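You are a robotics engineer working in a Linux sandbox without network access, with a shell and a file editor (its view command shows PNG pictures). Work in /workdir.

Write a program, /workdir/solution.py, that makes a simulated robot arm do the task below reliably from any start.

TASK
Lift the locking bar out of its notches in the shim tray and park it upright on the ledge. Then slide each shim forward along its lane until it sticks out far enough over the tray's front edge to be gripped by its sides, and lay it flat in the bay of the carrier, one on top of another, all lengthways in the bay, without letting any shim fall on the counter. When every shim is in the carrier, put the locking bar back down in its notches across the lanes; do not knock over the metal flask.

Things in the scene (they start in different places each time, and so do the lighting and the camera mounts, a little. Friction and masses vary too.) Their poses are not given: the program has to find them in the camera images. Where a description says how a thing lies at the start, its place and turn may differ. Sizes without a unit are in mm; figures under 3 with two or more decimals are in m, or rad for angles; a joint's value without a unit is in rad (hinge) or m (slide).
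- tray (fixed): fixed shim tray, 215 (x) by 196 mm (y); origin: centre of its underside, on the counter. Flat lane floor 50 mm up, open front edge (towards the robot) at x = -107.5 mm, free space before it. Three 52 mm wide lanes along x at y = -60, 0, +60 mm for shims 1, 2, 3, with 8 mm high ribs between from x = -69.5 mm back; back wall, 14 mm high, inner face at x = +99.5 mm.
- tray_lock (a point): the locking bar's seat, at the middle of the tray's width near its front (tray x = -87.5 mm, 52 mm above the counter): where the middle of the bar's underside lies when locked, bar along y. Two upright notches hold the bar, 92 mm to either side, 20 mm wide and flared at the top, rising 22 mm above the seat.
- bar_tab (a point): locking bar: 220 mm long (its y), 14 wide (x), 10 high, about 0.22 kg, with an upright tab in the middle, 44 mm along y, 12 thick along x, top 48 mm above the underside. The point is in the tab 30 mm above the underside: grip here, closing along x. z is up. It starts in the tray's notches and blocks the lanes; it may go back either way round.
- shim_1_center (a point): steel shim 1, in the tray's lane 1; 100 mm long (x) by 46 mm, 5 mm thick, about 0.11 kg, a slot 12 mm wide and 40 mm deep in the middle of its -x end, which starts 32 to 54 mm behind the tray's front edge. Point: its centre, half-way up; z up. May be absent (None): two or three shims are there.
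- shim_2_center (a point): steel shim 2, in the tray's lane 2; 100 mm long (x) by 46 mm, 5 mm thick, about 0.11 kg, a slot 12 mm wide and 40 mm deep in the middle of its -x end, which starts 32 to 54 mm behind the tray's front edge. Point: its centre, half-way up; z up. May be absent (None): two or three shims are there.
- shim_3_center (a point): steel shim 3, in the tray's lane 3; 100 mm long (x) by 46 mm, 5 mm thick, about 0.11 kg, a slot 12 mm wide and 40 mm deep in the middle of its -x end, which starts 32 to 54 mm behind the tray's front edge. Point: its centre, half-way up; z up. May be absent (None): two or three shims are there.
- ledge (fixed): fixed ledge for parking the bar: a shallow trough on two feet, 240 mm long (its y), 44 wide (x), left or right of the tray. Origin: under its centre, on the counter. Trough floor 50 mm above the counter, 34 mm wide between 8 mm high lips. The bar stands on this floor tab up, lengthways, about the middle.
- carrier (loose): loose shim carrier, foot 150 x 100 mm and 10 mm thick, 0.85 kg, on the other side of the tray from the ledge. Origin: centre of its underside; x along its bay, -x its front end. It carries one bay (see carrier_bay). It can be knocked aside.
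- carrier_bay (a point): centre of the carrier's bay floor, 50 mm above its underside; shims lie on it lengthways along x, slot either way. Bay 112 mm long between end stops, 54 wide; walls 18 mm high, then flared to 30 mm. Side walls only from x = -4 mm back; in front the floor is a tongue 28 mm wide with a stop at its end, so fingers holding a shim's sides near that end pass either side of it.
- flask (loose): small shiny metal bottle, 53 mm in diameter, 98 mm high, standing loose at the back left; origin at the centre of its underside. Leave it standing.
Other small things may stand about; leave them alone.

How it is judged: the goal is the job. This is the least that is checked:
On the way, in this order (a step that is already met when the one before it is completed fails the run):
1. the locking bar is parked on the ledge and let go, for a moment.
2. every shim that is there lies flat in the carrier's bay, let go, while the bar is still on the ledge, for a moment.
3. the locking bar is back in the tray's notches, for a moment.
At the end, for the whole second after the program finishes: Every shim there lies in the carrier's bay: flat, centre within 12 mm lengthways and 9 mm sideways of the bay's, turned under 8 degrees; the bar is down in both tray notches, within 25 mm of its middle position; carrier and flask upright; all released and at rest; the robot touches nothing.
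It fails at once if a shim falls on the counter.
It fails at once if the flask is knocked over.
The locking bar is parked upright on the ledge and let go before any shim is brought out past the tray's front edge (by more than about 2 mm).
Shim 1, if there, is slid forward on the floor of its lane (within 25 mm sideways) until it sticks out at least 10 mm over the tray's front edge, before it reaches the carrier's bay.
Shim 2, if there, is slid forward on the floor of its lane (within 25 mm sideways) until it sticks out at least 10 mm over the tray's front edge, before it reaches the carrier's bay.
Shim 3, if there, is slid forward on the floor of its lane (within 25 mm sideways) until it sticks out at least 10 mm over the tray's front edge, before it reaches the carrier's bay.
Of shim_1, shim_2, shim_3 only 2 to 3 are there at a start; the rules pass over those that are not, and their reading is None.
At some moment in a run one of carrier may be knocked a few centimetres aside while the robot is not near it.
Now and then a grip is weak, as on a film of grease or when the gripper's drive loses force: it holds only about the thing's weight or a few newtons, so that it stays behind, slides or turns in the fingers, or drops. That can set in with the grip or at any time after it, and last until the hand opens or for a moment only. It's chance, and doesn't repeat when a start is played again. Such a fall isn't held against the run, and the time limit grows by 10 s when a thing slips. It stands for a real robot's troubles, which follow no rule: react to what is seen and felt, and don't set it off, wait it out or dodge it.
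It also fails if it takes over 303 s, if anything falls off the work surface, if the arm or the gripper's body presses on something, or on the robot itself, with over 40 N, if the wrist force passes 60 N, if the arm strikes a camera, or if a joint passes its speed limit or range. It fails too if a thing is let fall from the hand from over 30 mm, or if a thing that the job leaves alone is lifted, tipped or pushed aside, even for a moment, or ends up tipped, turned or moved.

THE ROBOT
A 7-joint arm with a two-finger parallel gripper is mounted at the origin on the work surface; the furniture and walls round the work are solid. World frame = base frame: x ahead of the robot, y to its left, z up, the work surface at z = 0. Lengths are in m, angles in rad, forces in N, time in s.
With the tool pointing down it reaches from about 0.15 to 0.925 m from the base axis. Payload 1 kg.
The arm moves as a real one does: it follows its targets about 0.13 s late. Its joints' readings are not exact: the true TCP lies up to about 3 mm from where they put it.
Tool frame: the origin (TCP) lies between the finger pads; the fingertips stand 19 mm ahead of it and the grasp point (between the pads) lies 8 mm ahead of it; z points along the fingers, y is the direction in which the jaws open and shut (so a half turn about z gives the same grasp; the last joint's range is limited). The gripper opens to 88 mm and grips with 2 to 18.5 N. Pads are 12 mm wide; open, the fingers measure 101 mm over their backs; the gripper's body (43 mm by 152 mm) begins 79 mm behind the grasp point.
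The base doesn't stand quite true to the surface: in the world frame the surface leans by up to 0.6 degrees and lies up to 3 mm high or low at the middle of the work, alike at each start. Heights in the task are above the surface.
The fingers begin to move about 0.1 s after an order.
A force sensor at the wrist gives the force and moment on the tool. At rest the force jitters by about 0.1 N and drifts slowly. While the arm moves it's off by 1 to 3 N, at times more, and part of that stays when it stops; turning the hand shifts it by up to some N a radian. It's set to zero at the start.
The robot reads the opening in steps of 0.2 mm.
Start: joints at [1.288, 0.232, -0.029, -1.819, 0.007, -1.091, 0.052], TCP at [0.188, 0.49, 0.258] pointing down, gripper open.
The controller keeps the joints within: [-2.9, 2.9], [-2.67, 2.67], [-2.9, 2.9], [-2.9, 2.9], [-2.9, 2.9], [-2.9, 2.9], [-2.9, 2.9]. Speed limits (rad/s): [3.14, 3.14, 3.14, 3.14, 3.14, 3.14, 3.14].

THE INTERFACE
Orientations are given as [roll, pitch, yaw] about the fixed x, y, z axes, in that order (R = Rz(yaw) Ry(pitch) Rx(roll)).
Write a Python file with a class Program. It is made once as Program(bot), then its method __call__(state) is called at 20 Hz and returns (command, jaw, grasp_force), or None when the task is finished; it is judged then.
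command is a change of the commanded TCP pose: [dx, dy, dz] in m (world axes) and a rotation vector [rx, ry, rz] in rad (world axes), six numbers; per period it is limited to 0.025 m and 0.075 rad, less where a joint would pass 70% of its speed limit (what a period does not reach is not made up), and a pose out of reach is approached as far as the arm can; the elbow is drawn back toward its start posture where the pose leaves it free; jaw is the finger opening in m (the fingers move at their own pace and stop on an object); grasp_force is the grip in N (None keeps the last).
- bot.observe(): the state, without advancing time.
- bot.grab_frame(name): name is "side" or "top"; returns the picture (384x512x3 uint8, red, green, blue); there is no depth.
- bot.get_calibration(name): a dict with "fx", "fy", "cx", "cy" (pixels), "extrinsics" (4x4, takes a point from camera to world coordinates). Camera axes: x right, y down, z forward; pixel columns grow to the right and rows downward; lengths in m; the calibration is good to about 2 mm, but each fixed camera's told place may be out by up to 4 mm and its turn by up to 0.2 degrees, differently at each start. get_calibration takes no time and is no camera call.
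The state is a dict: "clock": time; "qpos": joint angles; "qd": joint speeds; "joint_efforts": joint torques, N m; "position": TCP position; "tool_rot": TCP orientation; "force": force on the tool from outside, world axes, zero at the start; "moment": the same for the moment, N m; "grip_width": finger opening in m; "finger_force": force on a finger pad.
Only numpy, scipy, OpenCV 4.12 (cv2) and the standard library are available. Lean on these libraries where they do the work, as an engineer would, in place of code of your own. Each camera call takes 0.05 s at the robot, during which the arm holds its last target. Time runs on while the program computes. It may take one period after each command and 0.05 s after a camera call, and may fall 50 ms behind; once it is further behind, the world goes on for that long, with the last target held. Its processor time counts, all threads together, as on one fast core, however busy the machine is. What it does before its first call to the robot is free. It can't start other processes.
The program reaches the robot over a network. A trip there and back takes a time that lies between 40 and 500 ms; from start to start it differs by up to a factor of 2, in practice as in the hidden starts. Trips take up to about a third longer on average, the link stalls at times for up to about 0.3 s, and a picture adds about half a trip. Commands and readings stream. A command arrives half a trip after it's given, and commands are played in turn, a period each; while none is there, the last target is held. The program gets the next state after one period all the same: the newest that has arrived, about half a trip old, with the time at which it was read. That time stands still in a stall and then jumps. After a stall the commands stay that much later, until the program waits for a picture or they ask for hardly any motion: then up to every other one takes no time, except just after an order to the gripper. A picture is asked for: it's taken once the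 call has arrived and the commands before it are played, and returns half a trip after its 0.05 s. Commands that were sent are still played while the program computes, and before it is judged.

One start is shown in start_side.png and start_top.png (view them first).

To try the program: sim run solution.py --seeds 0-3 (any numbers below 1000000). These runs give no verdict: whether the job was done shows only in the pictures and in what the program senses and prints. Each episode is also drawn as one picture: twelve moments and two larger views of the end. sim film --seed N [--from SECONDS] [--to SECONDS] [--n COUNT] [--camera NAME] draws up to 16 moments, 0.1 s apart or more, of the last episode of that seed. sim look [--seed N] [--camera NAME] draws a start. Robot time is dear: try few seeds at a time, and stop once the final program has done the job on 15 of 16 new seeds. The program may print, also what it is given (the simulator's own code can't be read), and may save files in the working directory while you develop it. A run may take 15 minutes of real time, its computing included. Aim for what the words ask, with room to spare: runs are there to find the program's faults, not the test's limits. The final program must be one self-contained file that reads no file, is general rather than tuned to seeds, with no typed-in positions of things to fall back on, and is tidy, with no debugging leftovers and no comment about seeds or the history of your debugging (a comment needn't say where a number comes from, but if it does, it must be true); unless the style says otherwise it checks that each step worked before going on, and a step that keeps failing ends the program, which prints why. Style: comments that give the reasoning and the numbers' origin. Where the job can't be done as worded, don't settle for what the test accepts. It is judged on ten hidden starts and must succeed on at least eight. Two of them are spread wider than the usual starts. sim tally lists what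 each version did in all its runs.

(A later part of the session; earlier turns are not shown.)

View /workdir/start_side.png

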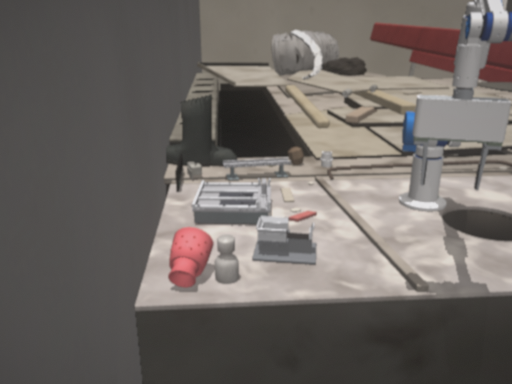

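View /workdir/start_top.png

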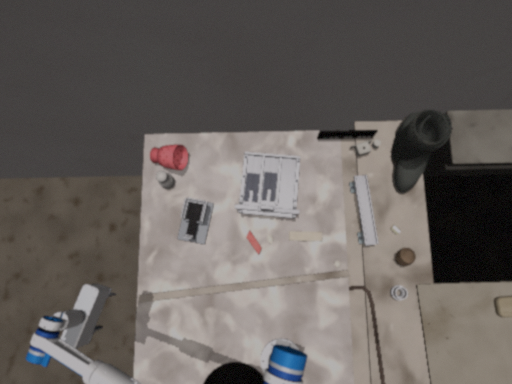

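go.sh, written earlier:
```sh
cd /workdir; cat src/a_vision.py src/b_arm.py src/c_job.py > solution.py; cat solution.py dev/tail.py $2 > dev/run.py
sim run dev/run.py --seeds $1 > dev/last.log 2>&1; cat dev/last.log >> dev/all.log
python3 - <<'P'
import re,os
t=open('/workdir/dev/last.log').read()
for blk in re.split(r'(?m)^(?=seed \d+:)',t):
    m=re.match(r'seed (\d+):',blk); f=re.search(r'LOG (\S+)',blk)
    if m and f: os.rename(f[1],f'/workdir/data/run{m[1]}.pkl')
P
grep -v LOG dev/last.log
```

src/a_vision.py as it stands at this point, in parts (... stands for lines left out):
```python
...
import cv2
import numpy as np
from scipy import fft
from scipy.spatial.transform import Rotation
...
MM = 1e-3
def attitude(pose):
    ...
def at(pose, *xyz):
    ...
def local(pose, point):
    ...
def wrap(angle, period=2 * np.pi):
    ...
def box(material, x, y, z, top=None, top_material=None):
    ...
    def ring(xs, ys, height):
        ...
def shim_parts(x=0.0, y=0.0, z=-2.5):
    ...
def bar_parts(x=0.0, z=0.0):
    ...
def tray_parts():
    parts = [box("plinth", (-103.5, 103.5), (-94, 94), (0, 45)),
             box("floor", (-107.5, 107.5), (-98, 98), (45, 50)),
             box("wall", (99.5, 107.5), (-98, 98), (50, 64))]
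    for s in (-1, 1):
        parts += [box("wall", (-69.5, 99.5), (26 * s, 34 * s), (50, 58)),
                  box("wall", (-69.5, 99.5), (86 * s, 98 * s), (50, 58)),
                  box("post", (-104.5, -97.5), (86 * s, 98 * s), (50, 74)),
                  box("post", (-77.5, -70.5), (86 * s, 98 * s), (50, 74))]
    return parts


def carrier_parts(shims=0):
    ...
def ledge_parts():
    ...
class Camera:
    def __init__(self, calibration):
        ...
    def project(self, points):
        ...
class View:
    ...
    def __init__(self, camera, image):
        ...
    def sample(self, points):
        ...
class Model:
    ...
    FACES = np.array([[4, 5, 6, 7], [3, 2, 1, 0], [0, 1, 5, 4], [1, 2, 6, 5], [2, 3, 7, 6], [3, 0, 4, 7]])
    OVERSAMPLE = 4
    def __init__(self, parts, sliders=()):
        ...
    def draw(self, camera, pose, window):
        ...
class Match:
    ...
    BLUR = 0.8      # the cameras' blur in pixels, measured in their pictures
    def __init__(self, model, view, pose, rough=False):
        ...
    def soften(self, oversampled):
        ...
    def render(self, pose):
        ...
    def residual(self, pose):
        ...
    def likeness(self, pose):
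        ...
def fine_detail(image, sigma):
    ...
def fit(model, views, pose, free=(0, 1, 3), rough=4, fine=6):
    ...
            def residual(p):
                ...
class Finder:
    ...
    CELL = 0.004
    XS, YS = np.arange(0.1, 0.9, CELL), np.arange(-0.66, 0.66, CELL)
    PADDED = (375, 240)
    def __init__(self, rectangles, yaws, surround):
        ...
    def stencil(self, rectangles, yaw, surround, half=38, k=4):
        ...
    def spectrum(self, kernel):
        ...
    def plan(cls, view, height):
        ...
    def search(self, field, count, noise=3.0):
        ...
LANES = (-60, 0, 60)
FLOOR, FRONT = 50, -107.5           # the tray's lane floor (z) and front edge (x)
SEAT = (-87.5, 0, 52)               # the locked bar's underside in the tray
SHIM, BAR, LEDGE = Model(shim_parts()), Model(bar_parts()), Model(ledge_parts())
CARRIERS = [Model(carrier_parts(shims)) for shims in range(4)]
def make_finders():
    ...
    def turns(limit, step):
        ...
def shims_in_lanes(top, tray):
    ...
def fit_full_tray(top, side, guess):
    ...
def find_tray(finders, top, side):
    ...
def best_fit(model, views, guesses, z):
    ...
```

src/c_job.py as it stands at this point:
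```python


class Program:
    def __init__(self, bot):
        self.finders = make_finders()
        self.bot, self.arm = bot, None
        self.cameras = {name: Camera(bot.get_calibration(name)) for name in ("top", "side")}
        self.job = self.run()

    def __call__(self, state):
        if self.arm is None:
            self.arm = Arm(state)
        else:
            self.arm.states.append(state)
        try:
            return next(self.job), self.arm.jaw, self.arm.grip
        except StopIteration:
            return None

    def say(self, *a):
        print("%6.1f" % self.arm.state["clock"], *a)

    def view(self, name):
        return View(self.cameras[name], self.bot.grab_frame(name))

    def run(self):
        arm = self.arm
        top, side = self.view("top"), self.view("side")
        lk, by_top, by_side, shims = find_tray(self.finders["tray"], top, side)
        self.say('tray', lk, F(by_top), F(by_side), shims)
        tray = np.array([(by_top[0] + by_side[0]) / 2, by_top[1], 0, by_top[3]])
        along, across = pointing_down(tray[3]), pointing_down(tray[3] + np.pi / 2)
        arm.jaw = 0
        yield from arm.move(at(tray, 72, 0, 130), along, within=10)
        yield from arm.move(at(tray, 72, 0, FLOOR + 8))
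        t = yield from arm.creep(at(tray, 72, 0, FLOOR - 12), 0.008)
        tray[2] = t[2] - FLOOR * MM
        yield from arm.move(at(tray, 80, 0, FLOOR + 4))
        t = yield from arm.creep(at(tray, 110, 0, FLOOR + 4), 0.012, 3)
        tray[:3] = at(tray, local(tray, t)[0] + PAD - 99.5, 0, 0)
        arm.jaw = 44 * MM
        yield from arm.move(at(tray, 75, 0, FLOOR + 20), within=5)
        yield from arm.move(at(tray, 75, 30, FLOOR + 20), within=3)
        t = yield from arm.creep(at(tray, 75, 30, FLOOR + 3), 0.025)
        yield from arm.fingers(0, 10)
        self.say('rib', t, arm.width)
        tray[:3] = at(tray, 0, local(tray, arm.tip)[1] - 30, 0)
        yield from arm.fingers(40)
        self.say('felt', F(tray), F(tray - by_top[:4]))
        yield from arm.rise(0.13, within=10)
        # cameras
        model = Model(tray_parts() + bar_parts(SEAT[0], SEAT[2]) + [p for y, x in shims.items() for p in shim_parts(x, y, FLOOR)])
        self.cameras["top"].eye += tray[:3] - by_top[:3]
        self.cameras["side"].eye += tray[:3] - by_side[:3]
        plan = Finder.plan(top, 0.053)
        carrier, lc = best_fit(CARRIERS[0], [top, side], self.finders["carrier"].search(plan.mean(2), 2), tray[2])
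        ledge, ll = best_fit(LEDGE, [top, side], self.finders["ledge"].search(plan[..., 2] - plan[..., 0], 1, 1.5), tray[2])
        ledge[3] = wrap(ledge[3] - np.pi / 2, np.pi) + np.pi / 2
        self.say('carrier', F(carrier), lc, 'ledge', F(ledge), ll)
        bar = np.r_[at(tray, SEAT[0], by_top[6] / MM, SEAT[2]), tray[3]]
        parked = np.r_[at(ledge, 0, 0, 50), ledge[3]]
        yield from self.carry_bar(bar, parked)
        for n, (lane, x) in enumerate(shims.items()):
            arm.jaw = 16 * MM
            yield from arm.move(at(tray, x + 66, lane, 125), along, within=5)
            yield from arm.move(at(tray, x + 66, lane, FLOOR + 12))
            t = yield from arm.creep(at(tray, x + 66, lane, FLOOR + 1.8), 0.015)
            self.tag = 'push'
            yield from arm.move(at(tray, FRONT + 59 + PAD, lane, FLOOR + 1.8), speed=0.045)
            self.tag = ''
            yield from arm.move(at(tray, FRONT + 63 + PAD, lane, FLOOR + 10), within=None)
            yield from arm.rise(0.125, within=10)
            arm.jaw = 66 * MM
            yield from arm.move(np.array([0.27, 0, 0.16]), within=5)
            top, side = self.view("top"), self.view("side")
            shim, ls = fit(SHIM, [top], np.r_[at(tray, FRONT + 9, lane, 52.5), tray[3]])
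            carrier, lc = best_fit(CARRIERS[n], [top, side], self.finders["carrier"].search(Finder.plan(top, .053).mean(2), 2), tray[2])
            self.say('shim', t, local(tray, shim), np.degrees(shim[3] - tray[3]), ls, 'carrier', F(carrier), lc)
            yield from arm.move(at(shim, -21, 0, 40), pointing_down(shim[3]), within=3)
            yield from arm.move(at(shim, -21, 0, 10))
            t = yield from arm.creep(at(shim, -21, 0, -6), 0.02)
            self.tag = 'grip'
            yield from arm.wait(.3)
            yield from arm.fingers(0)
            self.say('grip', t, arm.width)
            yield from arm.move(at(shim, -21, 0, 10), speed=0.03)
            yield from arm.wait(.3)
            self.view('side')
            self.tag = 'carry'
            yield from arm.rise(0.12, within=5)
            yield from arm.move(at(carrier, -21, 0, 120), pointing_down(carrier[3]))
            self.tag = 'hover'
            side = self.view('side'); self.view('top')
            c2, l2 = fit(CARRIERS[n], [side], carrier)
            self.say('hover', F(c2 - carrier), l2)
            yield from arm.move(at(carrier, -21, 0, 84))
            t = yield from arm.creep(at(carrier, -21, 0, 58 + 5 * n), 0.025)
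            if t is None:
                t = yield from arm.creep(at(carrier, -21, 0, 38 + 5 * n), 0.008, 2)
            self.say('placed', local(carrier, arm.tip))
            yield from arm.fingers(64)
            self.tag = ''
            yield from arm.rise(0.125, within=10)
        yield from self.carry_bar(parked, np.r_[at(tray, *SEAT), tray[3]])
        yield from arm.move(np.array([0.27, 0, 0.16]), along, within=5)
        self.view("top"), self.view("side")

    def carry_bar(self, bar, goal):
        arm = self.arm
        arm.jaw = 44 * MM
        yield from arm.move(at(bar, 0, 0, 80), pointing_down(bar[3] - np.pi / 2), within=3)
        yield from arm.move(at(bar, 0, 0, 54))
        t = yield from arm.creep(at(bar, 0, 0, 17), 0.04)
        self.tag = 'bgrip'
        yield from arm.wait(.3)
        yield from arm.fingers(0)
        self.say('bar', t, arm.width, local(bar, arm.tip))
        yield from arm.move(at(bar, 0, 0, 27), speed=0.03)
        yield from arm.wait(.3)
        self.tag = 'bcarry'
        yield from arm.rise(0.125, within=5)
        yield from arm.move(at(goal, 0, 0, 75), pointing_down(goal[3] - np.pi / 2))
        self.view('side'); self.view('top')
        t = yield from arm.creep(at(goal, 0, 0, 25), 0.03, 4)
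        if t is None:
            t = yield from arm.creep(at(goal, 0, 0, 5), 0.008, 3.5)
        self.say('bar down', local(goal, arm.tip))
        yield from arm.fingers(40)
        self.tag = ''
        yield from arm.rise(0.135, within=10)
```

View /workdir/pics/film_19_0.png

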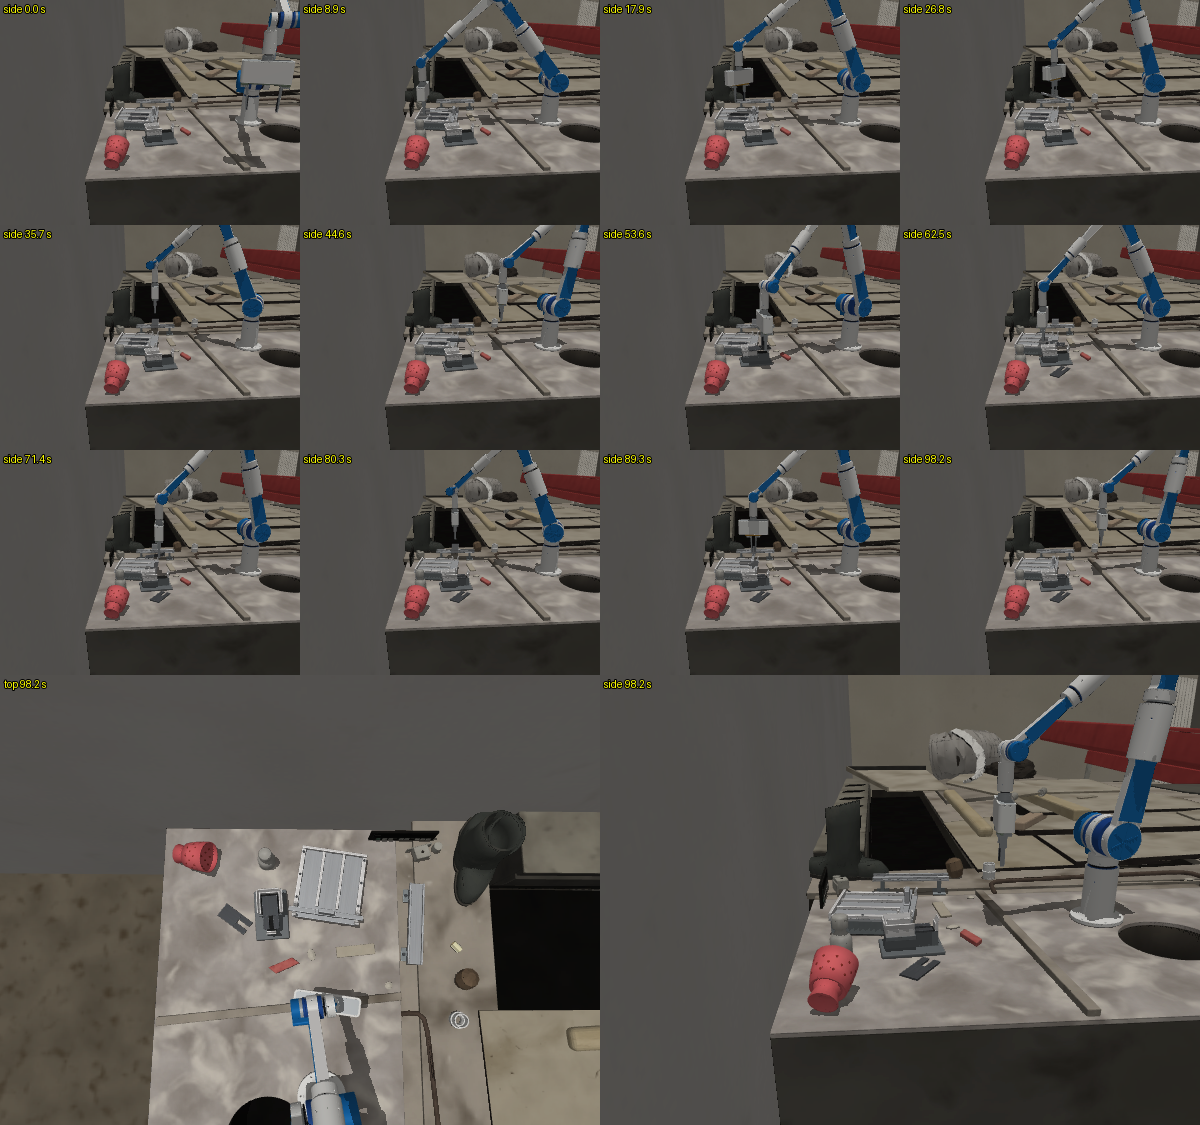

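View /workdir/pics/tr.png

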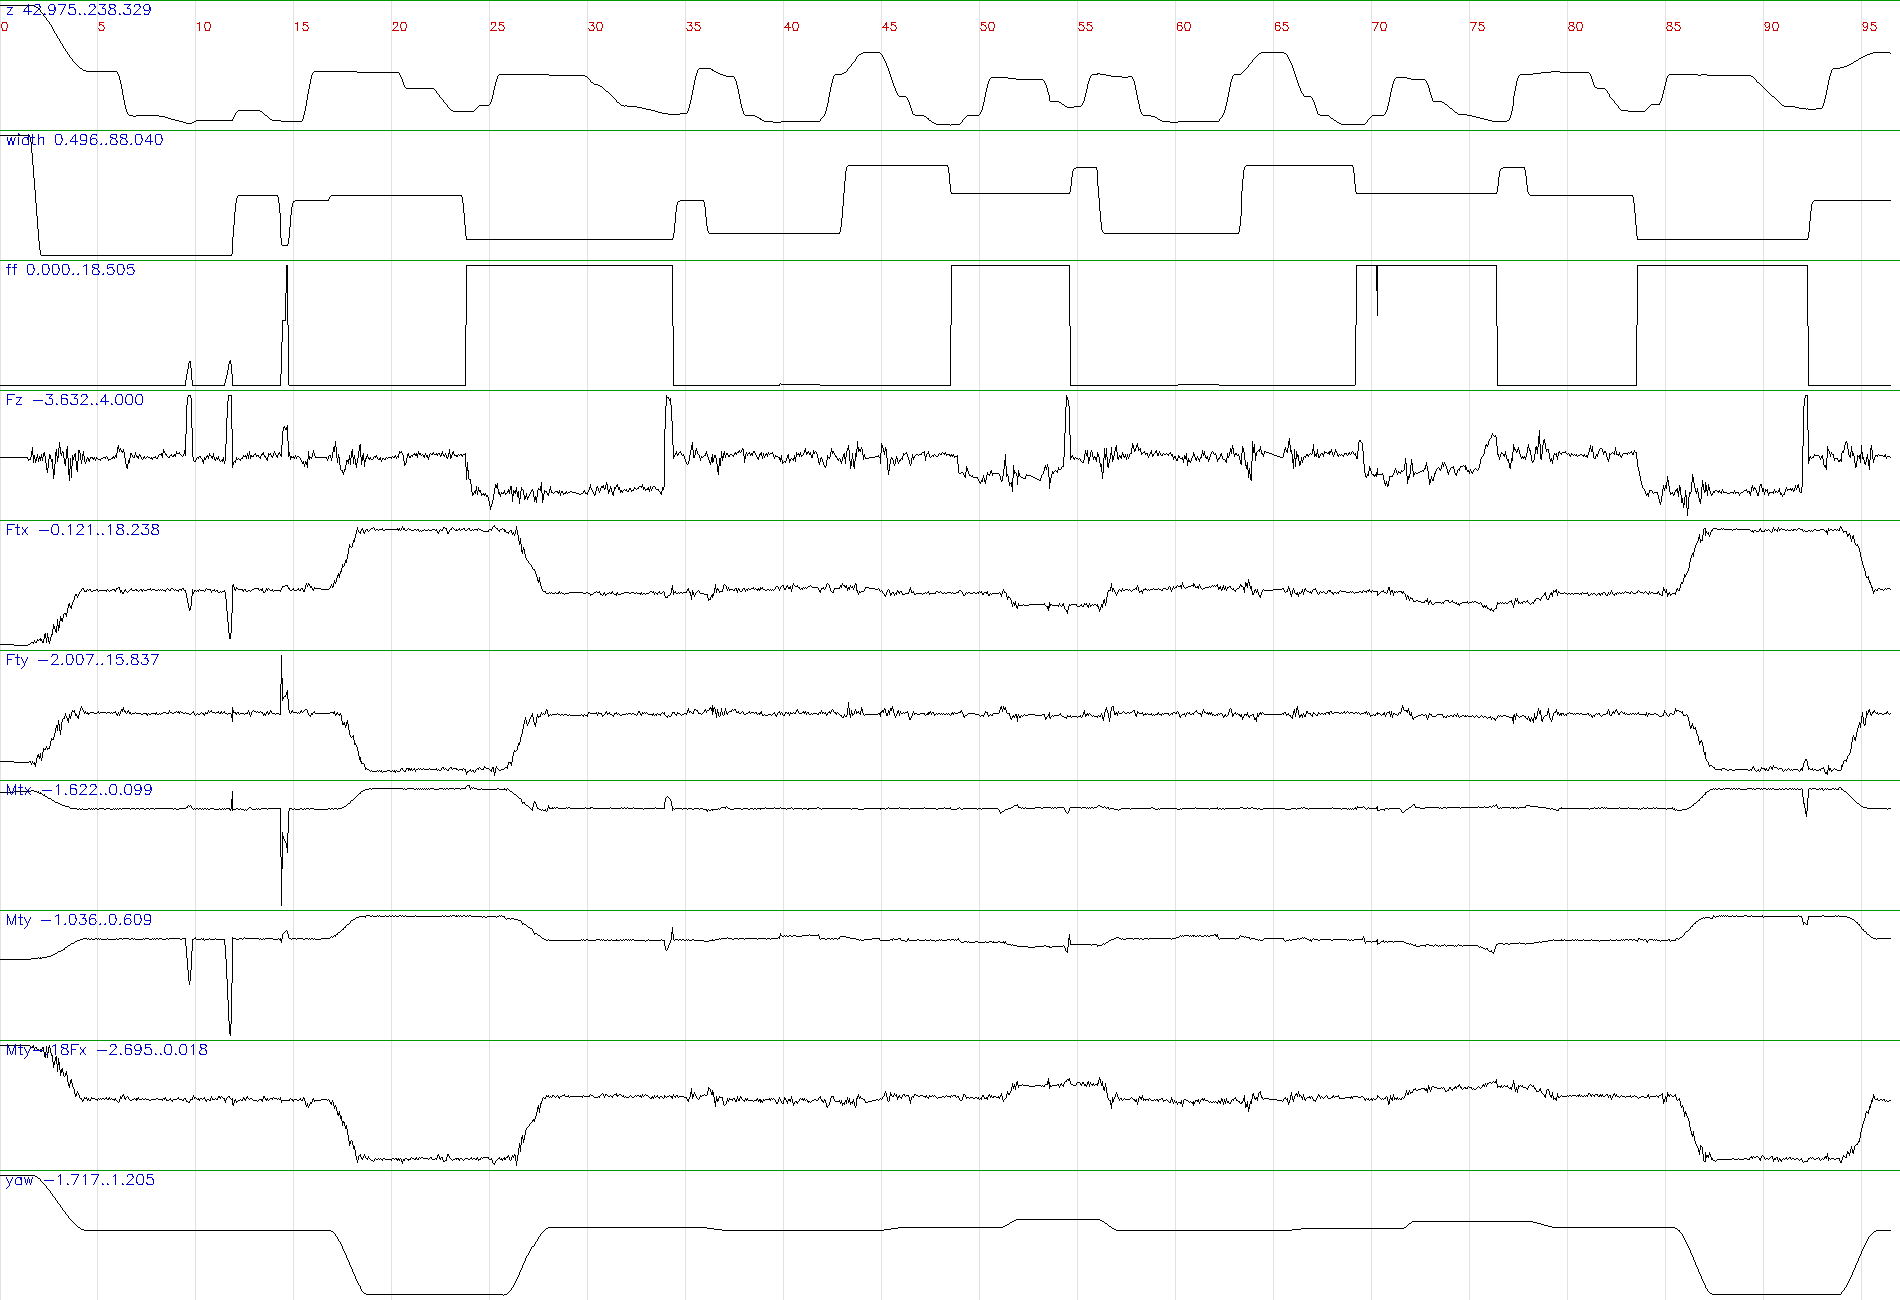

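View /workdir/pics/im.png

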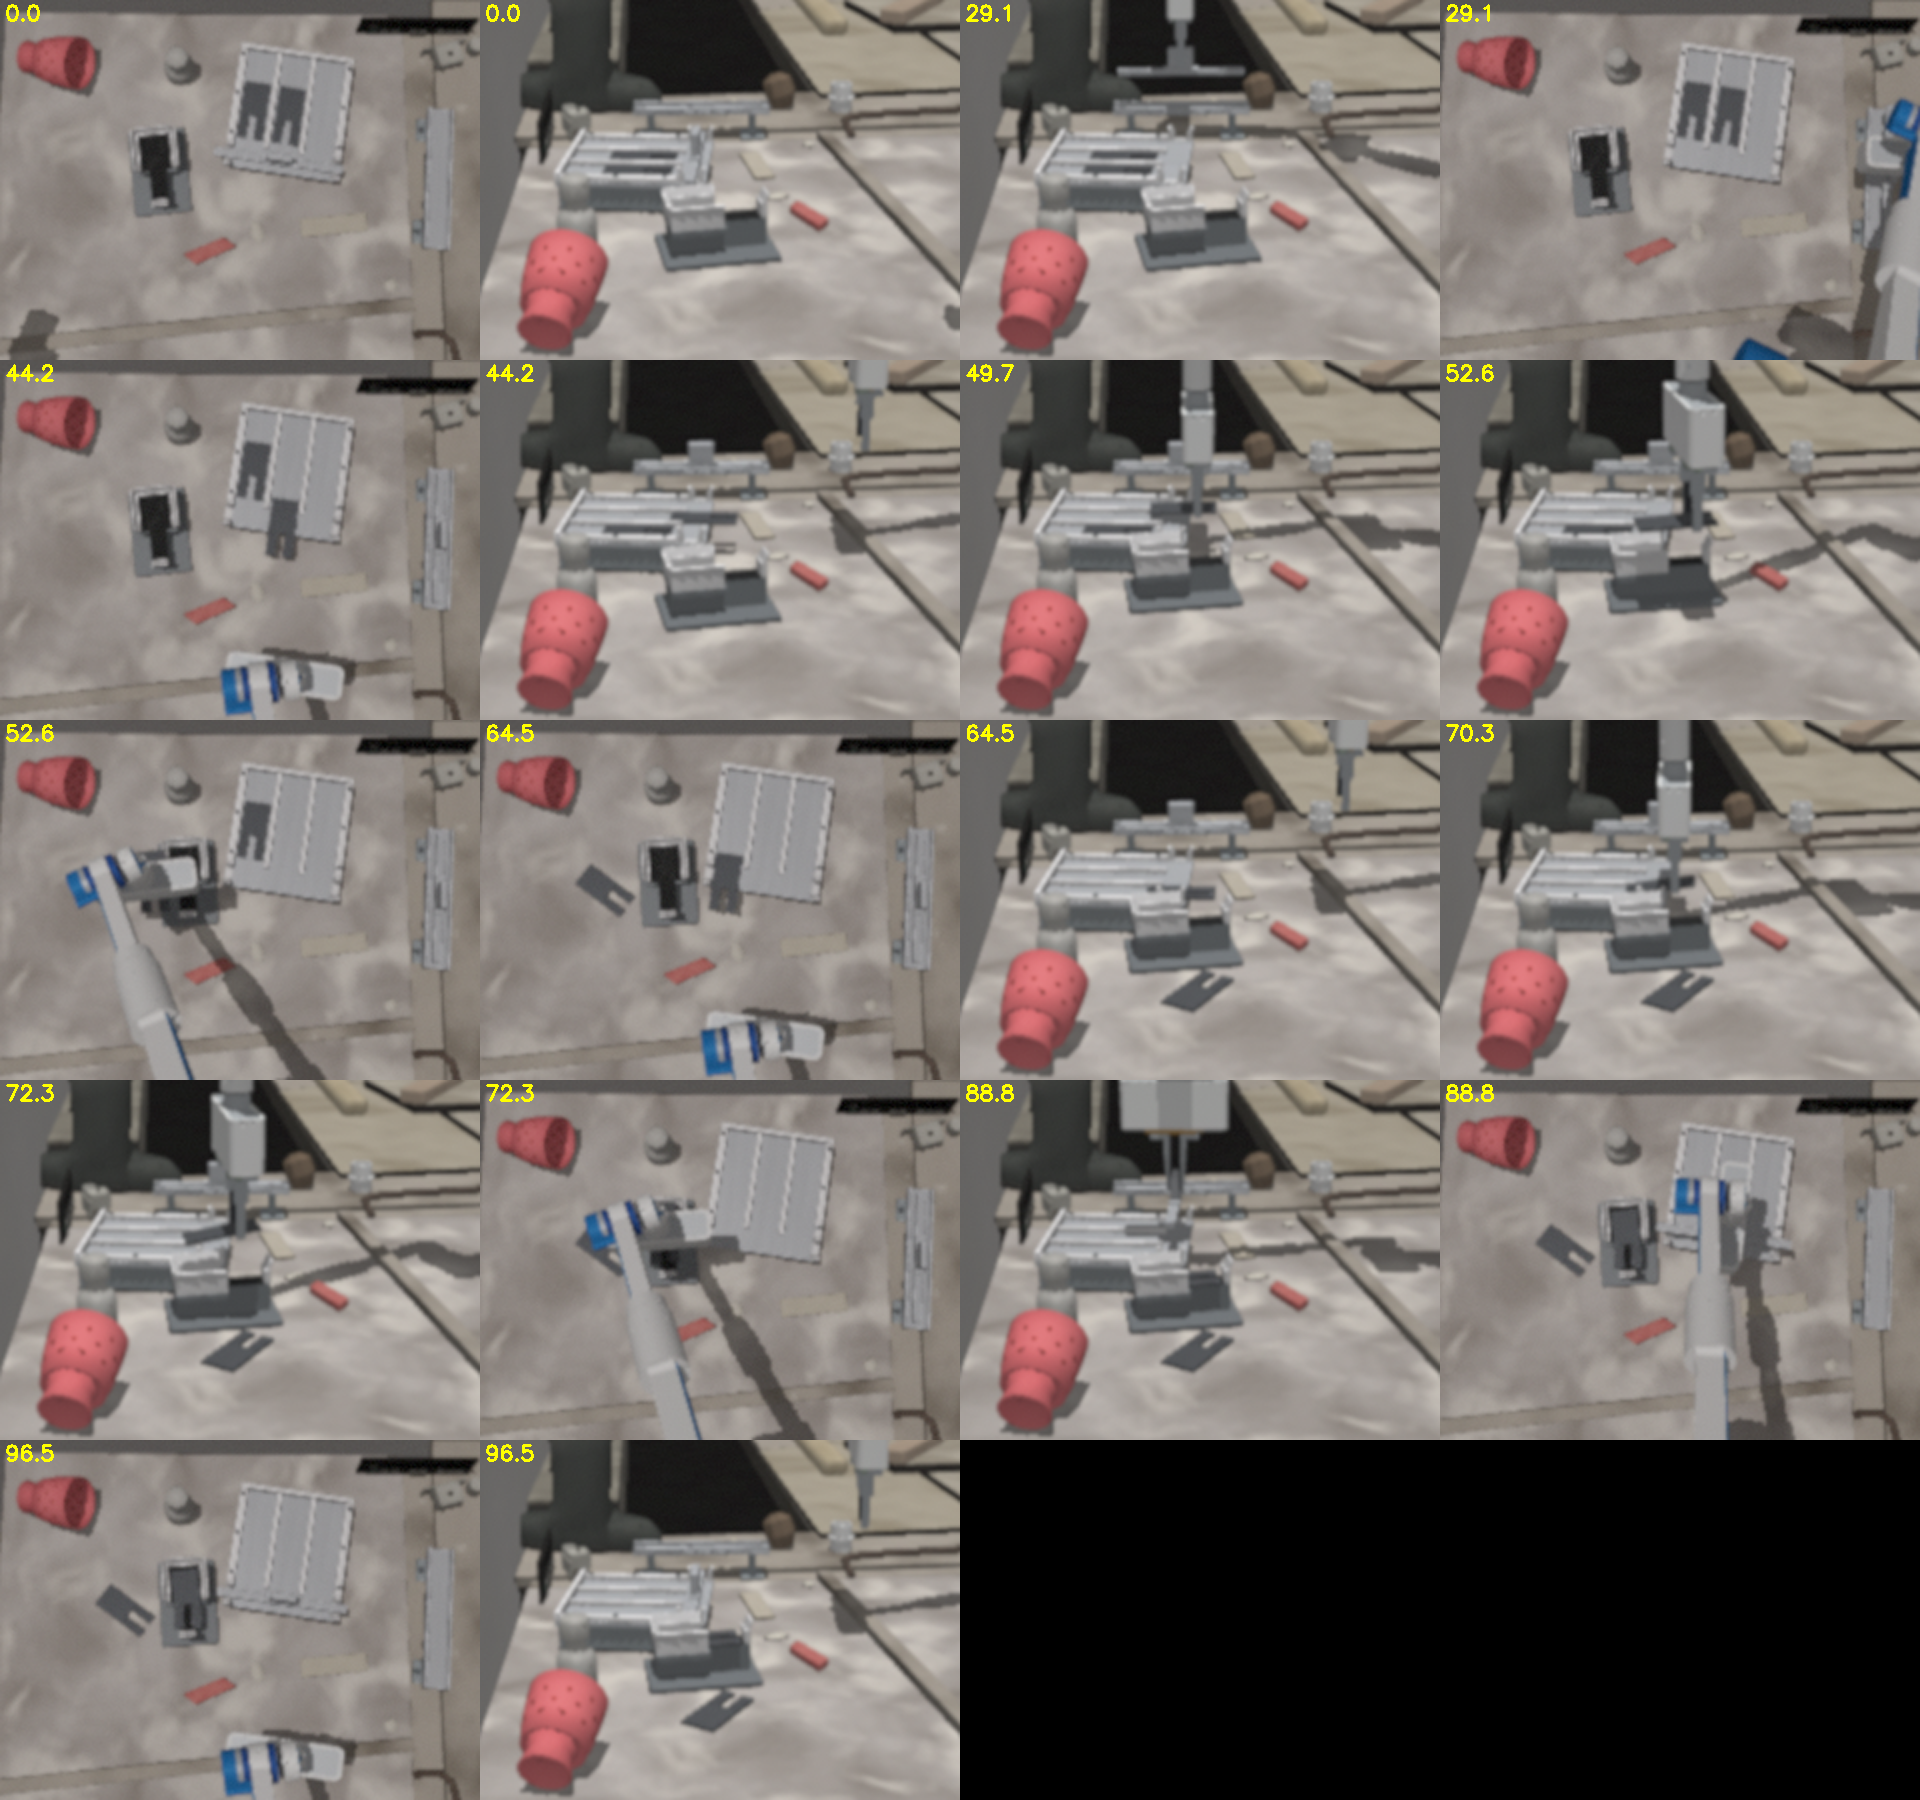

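```bash
cd /workdir; python3 dev/pl.py 1 84 98; cp pics/tr.png pics/tr1.png; python3 - <<'E'
s=open('src/a_vision.py').read()
s=s.replace('(-103.5, 103.5), (-94, 94)','(-100, 100), (-90.5, 90.5)')
open('src/a_vision.py','w').write(s)
s=open('src/c_job.py').read()
s=s.replace("""at(shim, -21, 0, 10), speed=0.03)
            yield from arm.wait(.3)
            self.view('side')
""","""at(shim, -21, 0, 22), speed=0.04)
            yield from arm.wait(.5)
            top, side = self.view("top"), self.view("side")
            carrier, lc = best_fit(CARRIERS[n], [top, side], self.finders["carrier"].search(Finder.plan(top, .053).mean(2), 2), tray[2])
            self.say('relook', F(carrier), lc)
""").replace("side = self.view('side'); self.view('top')","side = self.view('side')").replace("self.view('side'); self.view('top')","self.view('side')").replace("0.008, 2)","0.008, 4)")
s=s.replace("""        yield from self.carry_bar(bar, parked)
""","""        yield from self.carry_bar(bar, parked)
        parked[2] = self.down - 0.017
""").replace("        self.say('bar down'","        self.down = arm.tip[2]\n        self.say('bar down'")
open('src/c_job.py','w').write(s)
E
bash dev/go.sh 2-9 | grep -v drawn
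```

View /workdir/pics/tr1.png

```text
seed 2: ran (122.47 s, 4.64 s of it while the program computed)
  peaks (forces smoothed over 0.04 s; joint_speed as a share of its limit): {'wrist_N': 9.18, 'joint_speed': 0.46}
  printed:
       0.0 tray 0.8546544909477234 [584.8 -19.4   0.   -6.9] [588.8 -19.4 -11.9  -6.9] {-60: np.float64(-19.47875243510294), 0: np.float64(-15.996573196403158), 60: np.float64(-4.788656294381971)}
      13.9 rib None 7.688000000000001
      14.6 felt [582.2 -22.8  -3.8  -6.9] [-2.6 -3.4 -3.8  0. ]
      15.4 carrier [488.9 233.9  -1.9 -35.4] 0.7683666944503784 ledge [ 464.2 -288.4   -3.3  104.5] 0.6394761204719543
      23.7 bar None 11.904000000000002 [ 0.   0.4 17. ]
      33.1 bar down [-0.  -0.5 14.5]
      43.3 shim None [-98.2 -59.7  52.5] -1.0992231687741139 0.8419880270957947 carrier [488.9 234.1  -1.8 -35.5] 0.7689044177532196
      47.9 grip None 45.632
      49.2 relook [528.5 207.8  -1.6 -35.3] 0.7735349535942078
      52.4 hover [-0.6 -1.5  0.  -0.7] 0.7409598231315613
      56.7 placed [-21.    0.4  46.3]
      66.3 shim None [-98.5   0.6  52.5] 0.2017948078436373 0.8635179996490479 carrier [528.5 206.9  -1.7 -35.4] 0.7728036046028137
      70.8 grip None 45.632
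      72.2 relook [528.4 206.8  -1.8 -35.4] 0.7744783759117126
      75.1 hover [-0.4 -1.7  0.   0.2] 0.7267048358917236
      79.0 placed [-20.7   1.3  52.6]
      88.7 shim None [-98.8  58.   52.5] 0.4880384109817885 0.8587774038314819 carrier [528.4 206.8  -1.7 -35.4] 0.7179492115974426
      93.2 grip None 45.632
      94.6 relook [528.3 206.3  -1.9 -35.4] 0.7001283466815948
      97.4 hover [-0.5 -1.9  0.  -0.1] 0.6350999474525452
     101.0 placed [-20.6   1.   58.4]
     107.6 bar None 11.904000000000002 [ 0.2 -0.4 17.3]
     116.8 bar down [ 0.6  0.3 17.3]
seed 3: ran (105.74 s, 2.59 s of it while the program computed)
  peaks (forces smoothed over 0.04 s; joint_speed as a share of its limit): {'wrist_N': 8.93, 'joint_speed': 0.47}
  printed:
       0.0 tray 0.874828428030014 [572.9 -29.6   0.    1.5] [573.7 -29.6  -1.    1.5] {-60: np.float64(-9.699985960838628), 60: np.float64(-18.90631879631314)}
      13.5 rib None 7.688000000000001
      14.1 felt [573.4 -28.9  -3.8   1.5] [ 0.6  0.7 -3.8  0. ]
      15.0 carrier [403.6 373.   -4.2  11.1] 0.7306166589260101 ledge [ 461.8 -282.6   -1.6   92.9] 0.7596800625324249
      22.9 bar None 11.904000000000002 [ 0.1  0.4 17.1]
      31.9 bar down [ 0.1 -0.4 13.1]
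      42.5 shim None [-98.3 -61.1  52.5] -1.4653303045177377 0.8544226288795471 carrier [358.5 368.9  -4.3  11.5] 0.7220285832881927
      47.1 grip None 45.632
      48.4 relook [358.5 368.8  -4.4  11.4] 0.72198086977005
      53.2 hover [ 0.3 -0.3  0.  -1.6] 0.65324467420578
      57.3 placed [-20.2   0.7  50.2]
      68.5 shim None [-98.6  59.9  52.5] 0.11720307773633686 0.911932647228241 carrier [358.2 367.5  -5.   11.5] 0.7068336308002472
      72.9 grip None 45.632
      74.2 relook [358.3 367.6  -4.9  11.4] 0.7037158310413361
      78.7 hover [ 0.  -0.6  0.  -1.5] 0.7018601298332214
      81.9 placed [-20.3   0.8  57.4]
      90.9 bar None 11.904000000000002 [ 0.5 -0.1 17. ]
      99.6 bar down [ 0.4  0.3 17. ]
seed 4: ran (103.45 s, 3.75 s of it while the program computed)
  peaks (forces smoothed over 0.04 s; joint_speed as a share of its limit): {'wrist_N': 10.84, 'joint_speed': 0.54}
  printed:
       0.0 tray 0.8713352680206299 [574.6  46.1   0.   -1.8] [583.2  46.1  -6.7  -1.8] {0: np.float64(-4.218772081050895), 60: np.float64(-5.686907701478895)}
      14.3 rib None 7.688000000000001
      14.9 felt [580.5  43.4  -3.3  -1.8] [ 5.8 -2.8 -3.3  0. ]
      15.8 carrier [375.  353.   -0.3  -7. ] 0.7720705270767212 ledge [ 443.4 -280.5   -2.1   80.6] 0.7538886964321136
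      23.6 bar None 11.904000000000002 [ 0.1  0.3 17.1]
      31.8 bar down [ 0.2 -0.4 13.7]
      42.2 shim None [-98.2  -0.2  52.5] 1.2295089833582027 0.9227935075759888 carrier [375.  353.   -0.3  -7. ] 0.7716837823390961
      47.1 grip None 45.632
      48.5 relook [375.  352.9  -0.4  -7. ] 0.7703246176242828
      52.7 hover [-0.6  0.2  0.  -1.1] 0.7366673946380615
      57.1 placed [-20.8   0.4  46. ]
      67.5 shim None [-98.1  59.5  52.5] 1.6157240051495578 0.9256529808044434 carrier [374.8 351.1  -1.1  -7. ] 0.7544207274913788
      72.0 grip None 45.632
      73.4 relook [374.7 350.9  -1.2  -7. ] 0.7554244697093964
      76.4 hover [-0.9 -0.6  0.  -0.6] 0.7572622299194336
      80.1 placed [-20.7   0.7  53.9]
      89.0 bar None 11.904000000000002 [ 0.5  0.1 17. ]
      97.6 bar down [ 0.6  0.3 17. ]
seed 5: ran (98.35 s, 2.86 s of it while the program computed)
  peaks (forces smoothed over 0.04 s; joint_speed as a share of its limit): {'wrist_N': 8.8, 'joint_speed': 0.48}
  printed:
       0.0 tray 0.8094261586666107 [598.3  43.6   0.   -2.2] [602.2  43.6  -3.   -2.2] {-60: np.float64(-17.873624336412583), 0: np.float64(-22.431201380652396)}
      13.8 rib None 7.688000000000001
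      14.5 felt [600.9  39.9  -3.4  -2.2] [ 2.6 -3.7 -3.4  0. ]
      15.4 carrier [532.1 241.6  -3.   -5.3] 0.7872462868690491 ledge [ 484.2 -297.4   -5.   104.6] 0.8464668989181519
      23.1 bar None 11.904000000000002 [ 0.   0.4 17. ]
      32.1 bar down [ 0.  -0.5 16.3]
      41.8 shim None [-98.4 -62.7  52.5] -1.8318191624920617 0.7083489298820496 carrier [594.2 226.   -2.5  -6.1] 0.7854933142662048
      46.5 grip None 45.632
      48.3 relook [594.1 226.4  -2.3  -6.1] 0.7824883759021759
      51.2 hover [ 0.4 -0.3  0.  -0.2] 0.7132580280303955
      55.5 placed [-20.8   0.4  47.2]
      65.0 shim None [-97.8  -0.1  52.5] -1.8427077550238773 0.8097606897354126 carrier [594.2 224.2  -3.4  -6. ] 0.7736019194126129
      69.5 grip None 45.632
      70.8 relook [594.3 224.3  -3.4  -6. ] 0.7728129327297211
      73.5 hover [-0.2 -2.1  0.  -0.3] 0.6793006062507629
      77.1 placed [-20.7   0.5  55.3]
      83.8 bar None 11.904000000000002 [ 0.3 -0.2 17. ]
      93.0 bar down [ 0.8  0.3 17. ]
seed 6: ran (103.81 s, 3.23 s of it while the program computed)
  peaks (forces smoothed over 0.04 s; joint_speed as a share of its limit): {'wrist_N': 8.48, 'joint_speed': 0.44}
  printed:
       0.0 tray 0.8651867210865021 [614.2 -45.3   0.    4.8] [614.  -45.3  -5.8   4.8] {-60: np.float64(-4.413276241371236), 60: np.float64(-13.48590445872525)}
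      13.6 rib None 7.688000000000001
      14.3 felt [613.9 -46.6  -3.9   4.8] [-0.3 -1.3 -3.9  0. ]
      15.2 carrier [436.6 235.8  -3.4 -16.3] 0.7827430665493011 ledge [ 466.2 -281.5   -3.    99.2] 0.6952264606952667
      24.1 bar None 11.904000000000002 [ 0.2  0.3 17.2]
      33.6 bar down [ 0.1 -0.4 14.7]
      44.9 shim None [-98.1 -62.2  52.5] -1.8151036422403015 0.8081917762756348 carrier [437.8 277.7  -3.7 -14.8] 0.7906626462936401
      49.8 grip None 45.632
      51.2 relook [437.8 277.7  -3.7 -14.8] 0.7908811569213867
      54.6 hover [-0.8 -0.1  0.  -1.2] 0.7670677900314331
      58.5 placed [-20.9   0.4  48.9]
      68.5 shim None [-98.7  59.6  52.5] -0.6002832487503836 0.8906475901603699 carrier [437.4 276.4  -4.  -14.5] 0.7643438875675201
      73.0 grip None 45.632
      74.4 relook [437.4 276.3  -3.9 -14.5] 0.7720249593257904
      77.2 hover [-0.5 -0.7  0.  -0.3] 0.7230844497680664
      80.7 placed [-20.8   0.7  56. ]
      88.3 bar None 11.904000000000002 [ 0.6 -0.  16.8]
      97.2 bar down [ 0.7  0.1 16.9]
seed 7: ran (102.47 s, 3.63 s of it while the program computed)
  peaks (forces smoothed over 0.04 s; joint_speed as a share of its limit): {'wrist_N': 10.18, 'joint_speed': 0.51}
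  printed:
       0.0 tray 0.8532249331474304 [615.2  31.2   0.    0.4] [616.7  31.2  -3.2   0.4] {-60: np.float64(-19.65418881794549), 0: np.float64(-23.735589825012426)}
      13.9 rib None 7.688000000000001
      14.5 felt [615.1  27.6  -3.4   0.4] [-0.2 -3.6 -3.4  0. ]
      15.4 carrier [501.3 355.5  -2.3  -2.8] 0.7703805565834045 ledge [ 480.2 -274.6   -1.3   75. ] 0.7837613821029663
      23.9 bar None 11.904000000000002 [ 0.1  0.4 17. ]
      32.4 bar down [ 0.3 -0.4 12.9]
      42.7 shim None [-98.6 -61.8  52.5] -3.176357048346865 0.809132993221283 carrier [447.6 371.8  -2.7  -2.1] 0.7737365961074829
      47.7 grip None 45.632
      49.1 relook [447.5 371.9  -2.6  -2.1] 0.7742851078510284
      53.1 hover [-0.9 -0.6  0.  -1.2] 0.707070529460907
      57.1 placed [-20.8   0.4  48.6]
      67.2 shim None [-97.8  -0.1  52.5] -1.0630920399185302 0.8698525428771973 carrier [447.3 370.5  -2.9  -1.6] 0.7799351215362549
      71.8 grip None 45.632
      73.2 relook [447.3 370.5  -2.9  -1.7] 0.7819894850254059
      76.3 hover [-0.7 -0.5  0.  -1.2] 0.7359604239463806
      79.8 placed [-20.6   0.7  55.5]
      88.2 bar None 11.904000000000002 [ 0.5  0.1 17. ]
      96.7 bar down [ 0.6  0.3 16.9]
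seed 8: ran (122.22 s, 5.55 s of it while the program computed)
  peaks (forces smoothed over 0.04 s; joint_speed as a share of its limit): {'wrist_N': 9.7, 'joint_speed': 0.55}
  printed:
       0.0 tray 0.8644298017024994 [584.   47.4   0.    4.8] [586.   47.4   2.8   4.8] {-60: np.float64(-23.286060332685643), 0: np.float64(-21.84062291149747), 60: np.float64(-20.00904049283606)}
      14.8 rib None 7.688000000000001
      15.4 felt [585.8  46.3  -3.3   4.8] [ 1.8 -1.1 -3.3  0. ]
      16.3 carrier [509.3 240.6  -2.9 -15.3] 0.7888993620872498 ledge [ 457.7 -298.9   -4.    79.1] 0.7961017787456512
      24.8 bar None 11.904000000000002 [ 0.2  0.3 17.1]
      32.6 bar down [ 0.2 -0.4 15.5]
      43.1 shim None [-99.  -60.9  52.5] 0.5554363462750498 0.9014030694961548 carrier [530.7 276.3  -3.6 -13.8] 0.7978082299232483
      47.8 grip None 45.632
      49.2 relook [530.7 276.4  -3.5 -13.8] 0.7979316711425781
      52.5 hover [0.3 0.1 0.  0.2] 0.7731367945671082
      56.5 placed [-20.9   0.5  49. ]
      66.0 shim None [-98.8  -1.3  52.5] 0.8358511703472952 0.9040955901145935 carrier [530.6 275.2  -4.2 -13.8] 0.7678914964199066
      70.6 grip None 45.632
      72.0 relook [530.6 275.2  -4.2 -13.8] 0.7689667642116547
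      75.0 hover [ 0.1 -0.9  0.   0.2] 0.7620155215263367
      78.5 placed [-20.6   0.6  56.3]
      88.0 shim None [-99.   59.6  52.5] 2.4445458026846376 0.8289775252342224 carrier [530.7 274.6  -3.9 -13.9] 0.7300931513309479
      92.7 grip None 45.632
      94.1 relook [530.6 274.6  -3.9 -13.8] 0.7218137979507446
      97.1 hover [-0.  -0.3  0.   0.2] 0.6812011003494263
     100.5 placed [-20.3   1.   60.3]
     108.5 bar None 11.904000000000002 [ 0.5  0.2 16.7]
     116.6 bar down [ 0.7  0.2 16.7]
seed 9: ran (102.65 s, 3.79 s of it while the program computed)
  peaks (forces smoothed over 0.04 s; joint_speed as a share of its limit): {'wrist_N': 14.1, 'joint_speed': 0.53}
  printed:
       0.0 tray 0.8497126698493958 [591.7  46.2   0.    0. ] [593.3  46.2 -10.3   0. ] {-60: np.float64(-8.388350451833144), 0: np.float64(-3.380380830352223)}
      14.0 rib None 7.688000000000001
      14.6 felt [588.9  41.4  -3.3   0. ] [-2.8 -4.8 -3.3  0. ]
      15.5 carrier [379.8 216.3  -1.8  14.6] 0.747767835855484 ledge [ 466.3 -284.4   -4.    78.7] 0.8323801159858704
      23.7 bar None 11.904000000000002 [ 0.1  0.3 17. ]
      31.4 bar down [ 0.2 -0.3 15.5]
      41.4 shim None [-97.7 -60.   52.5] 0.6334517934020321 0.8431911468505859 carrier [379.8 216.2  -1.9  14.6] 0.7488356530666351
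      46.0 grip None 45.632
      47.3 relook [346.2 180.9  -2.   13.4] 0.7417582869529724
      51.4 hover [-0.3  1.4  0.  -1. ] 0.7249296307563782
      55.7 placed [-20.7   0.3  46.8]
      66.9 shim None [-97.    0.3  52.5] 0.5282502000452804 0.9127868413925171 carrier [346.  179.8  -2.6  13.5] 0.7050535380840302
      71.4 grip None 45.632
      72.7 relook [346.3 179.8  -2.5  13.4] 0.7108741998672485
      76.6 hover [-1.  -0.1  0.  -0.7] 0.7327446341514587
      80.3 placed [-20.5   0.5  53.6]
      89.0 bar None 11.904000000000002 [ 0.5  0.  17. ]
      97.4 bar down [ 0.3  0.3 17. ]
8 run
```

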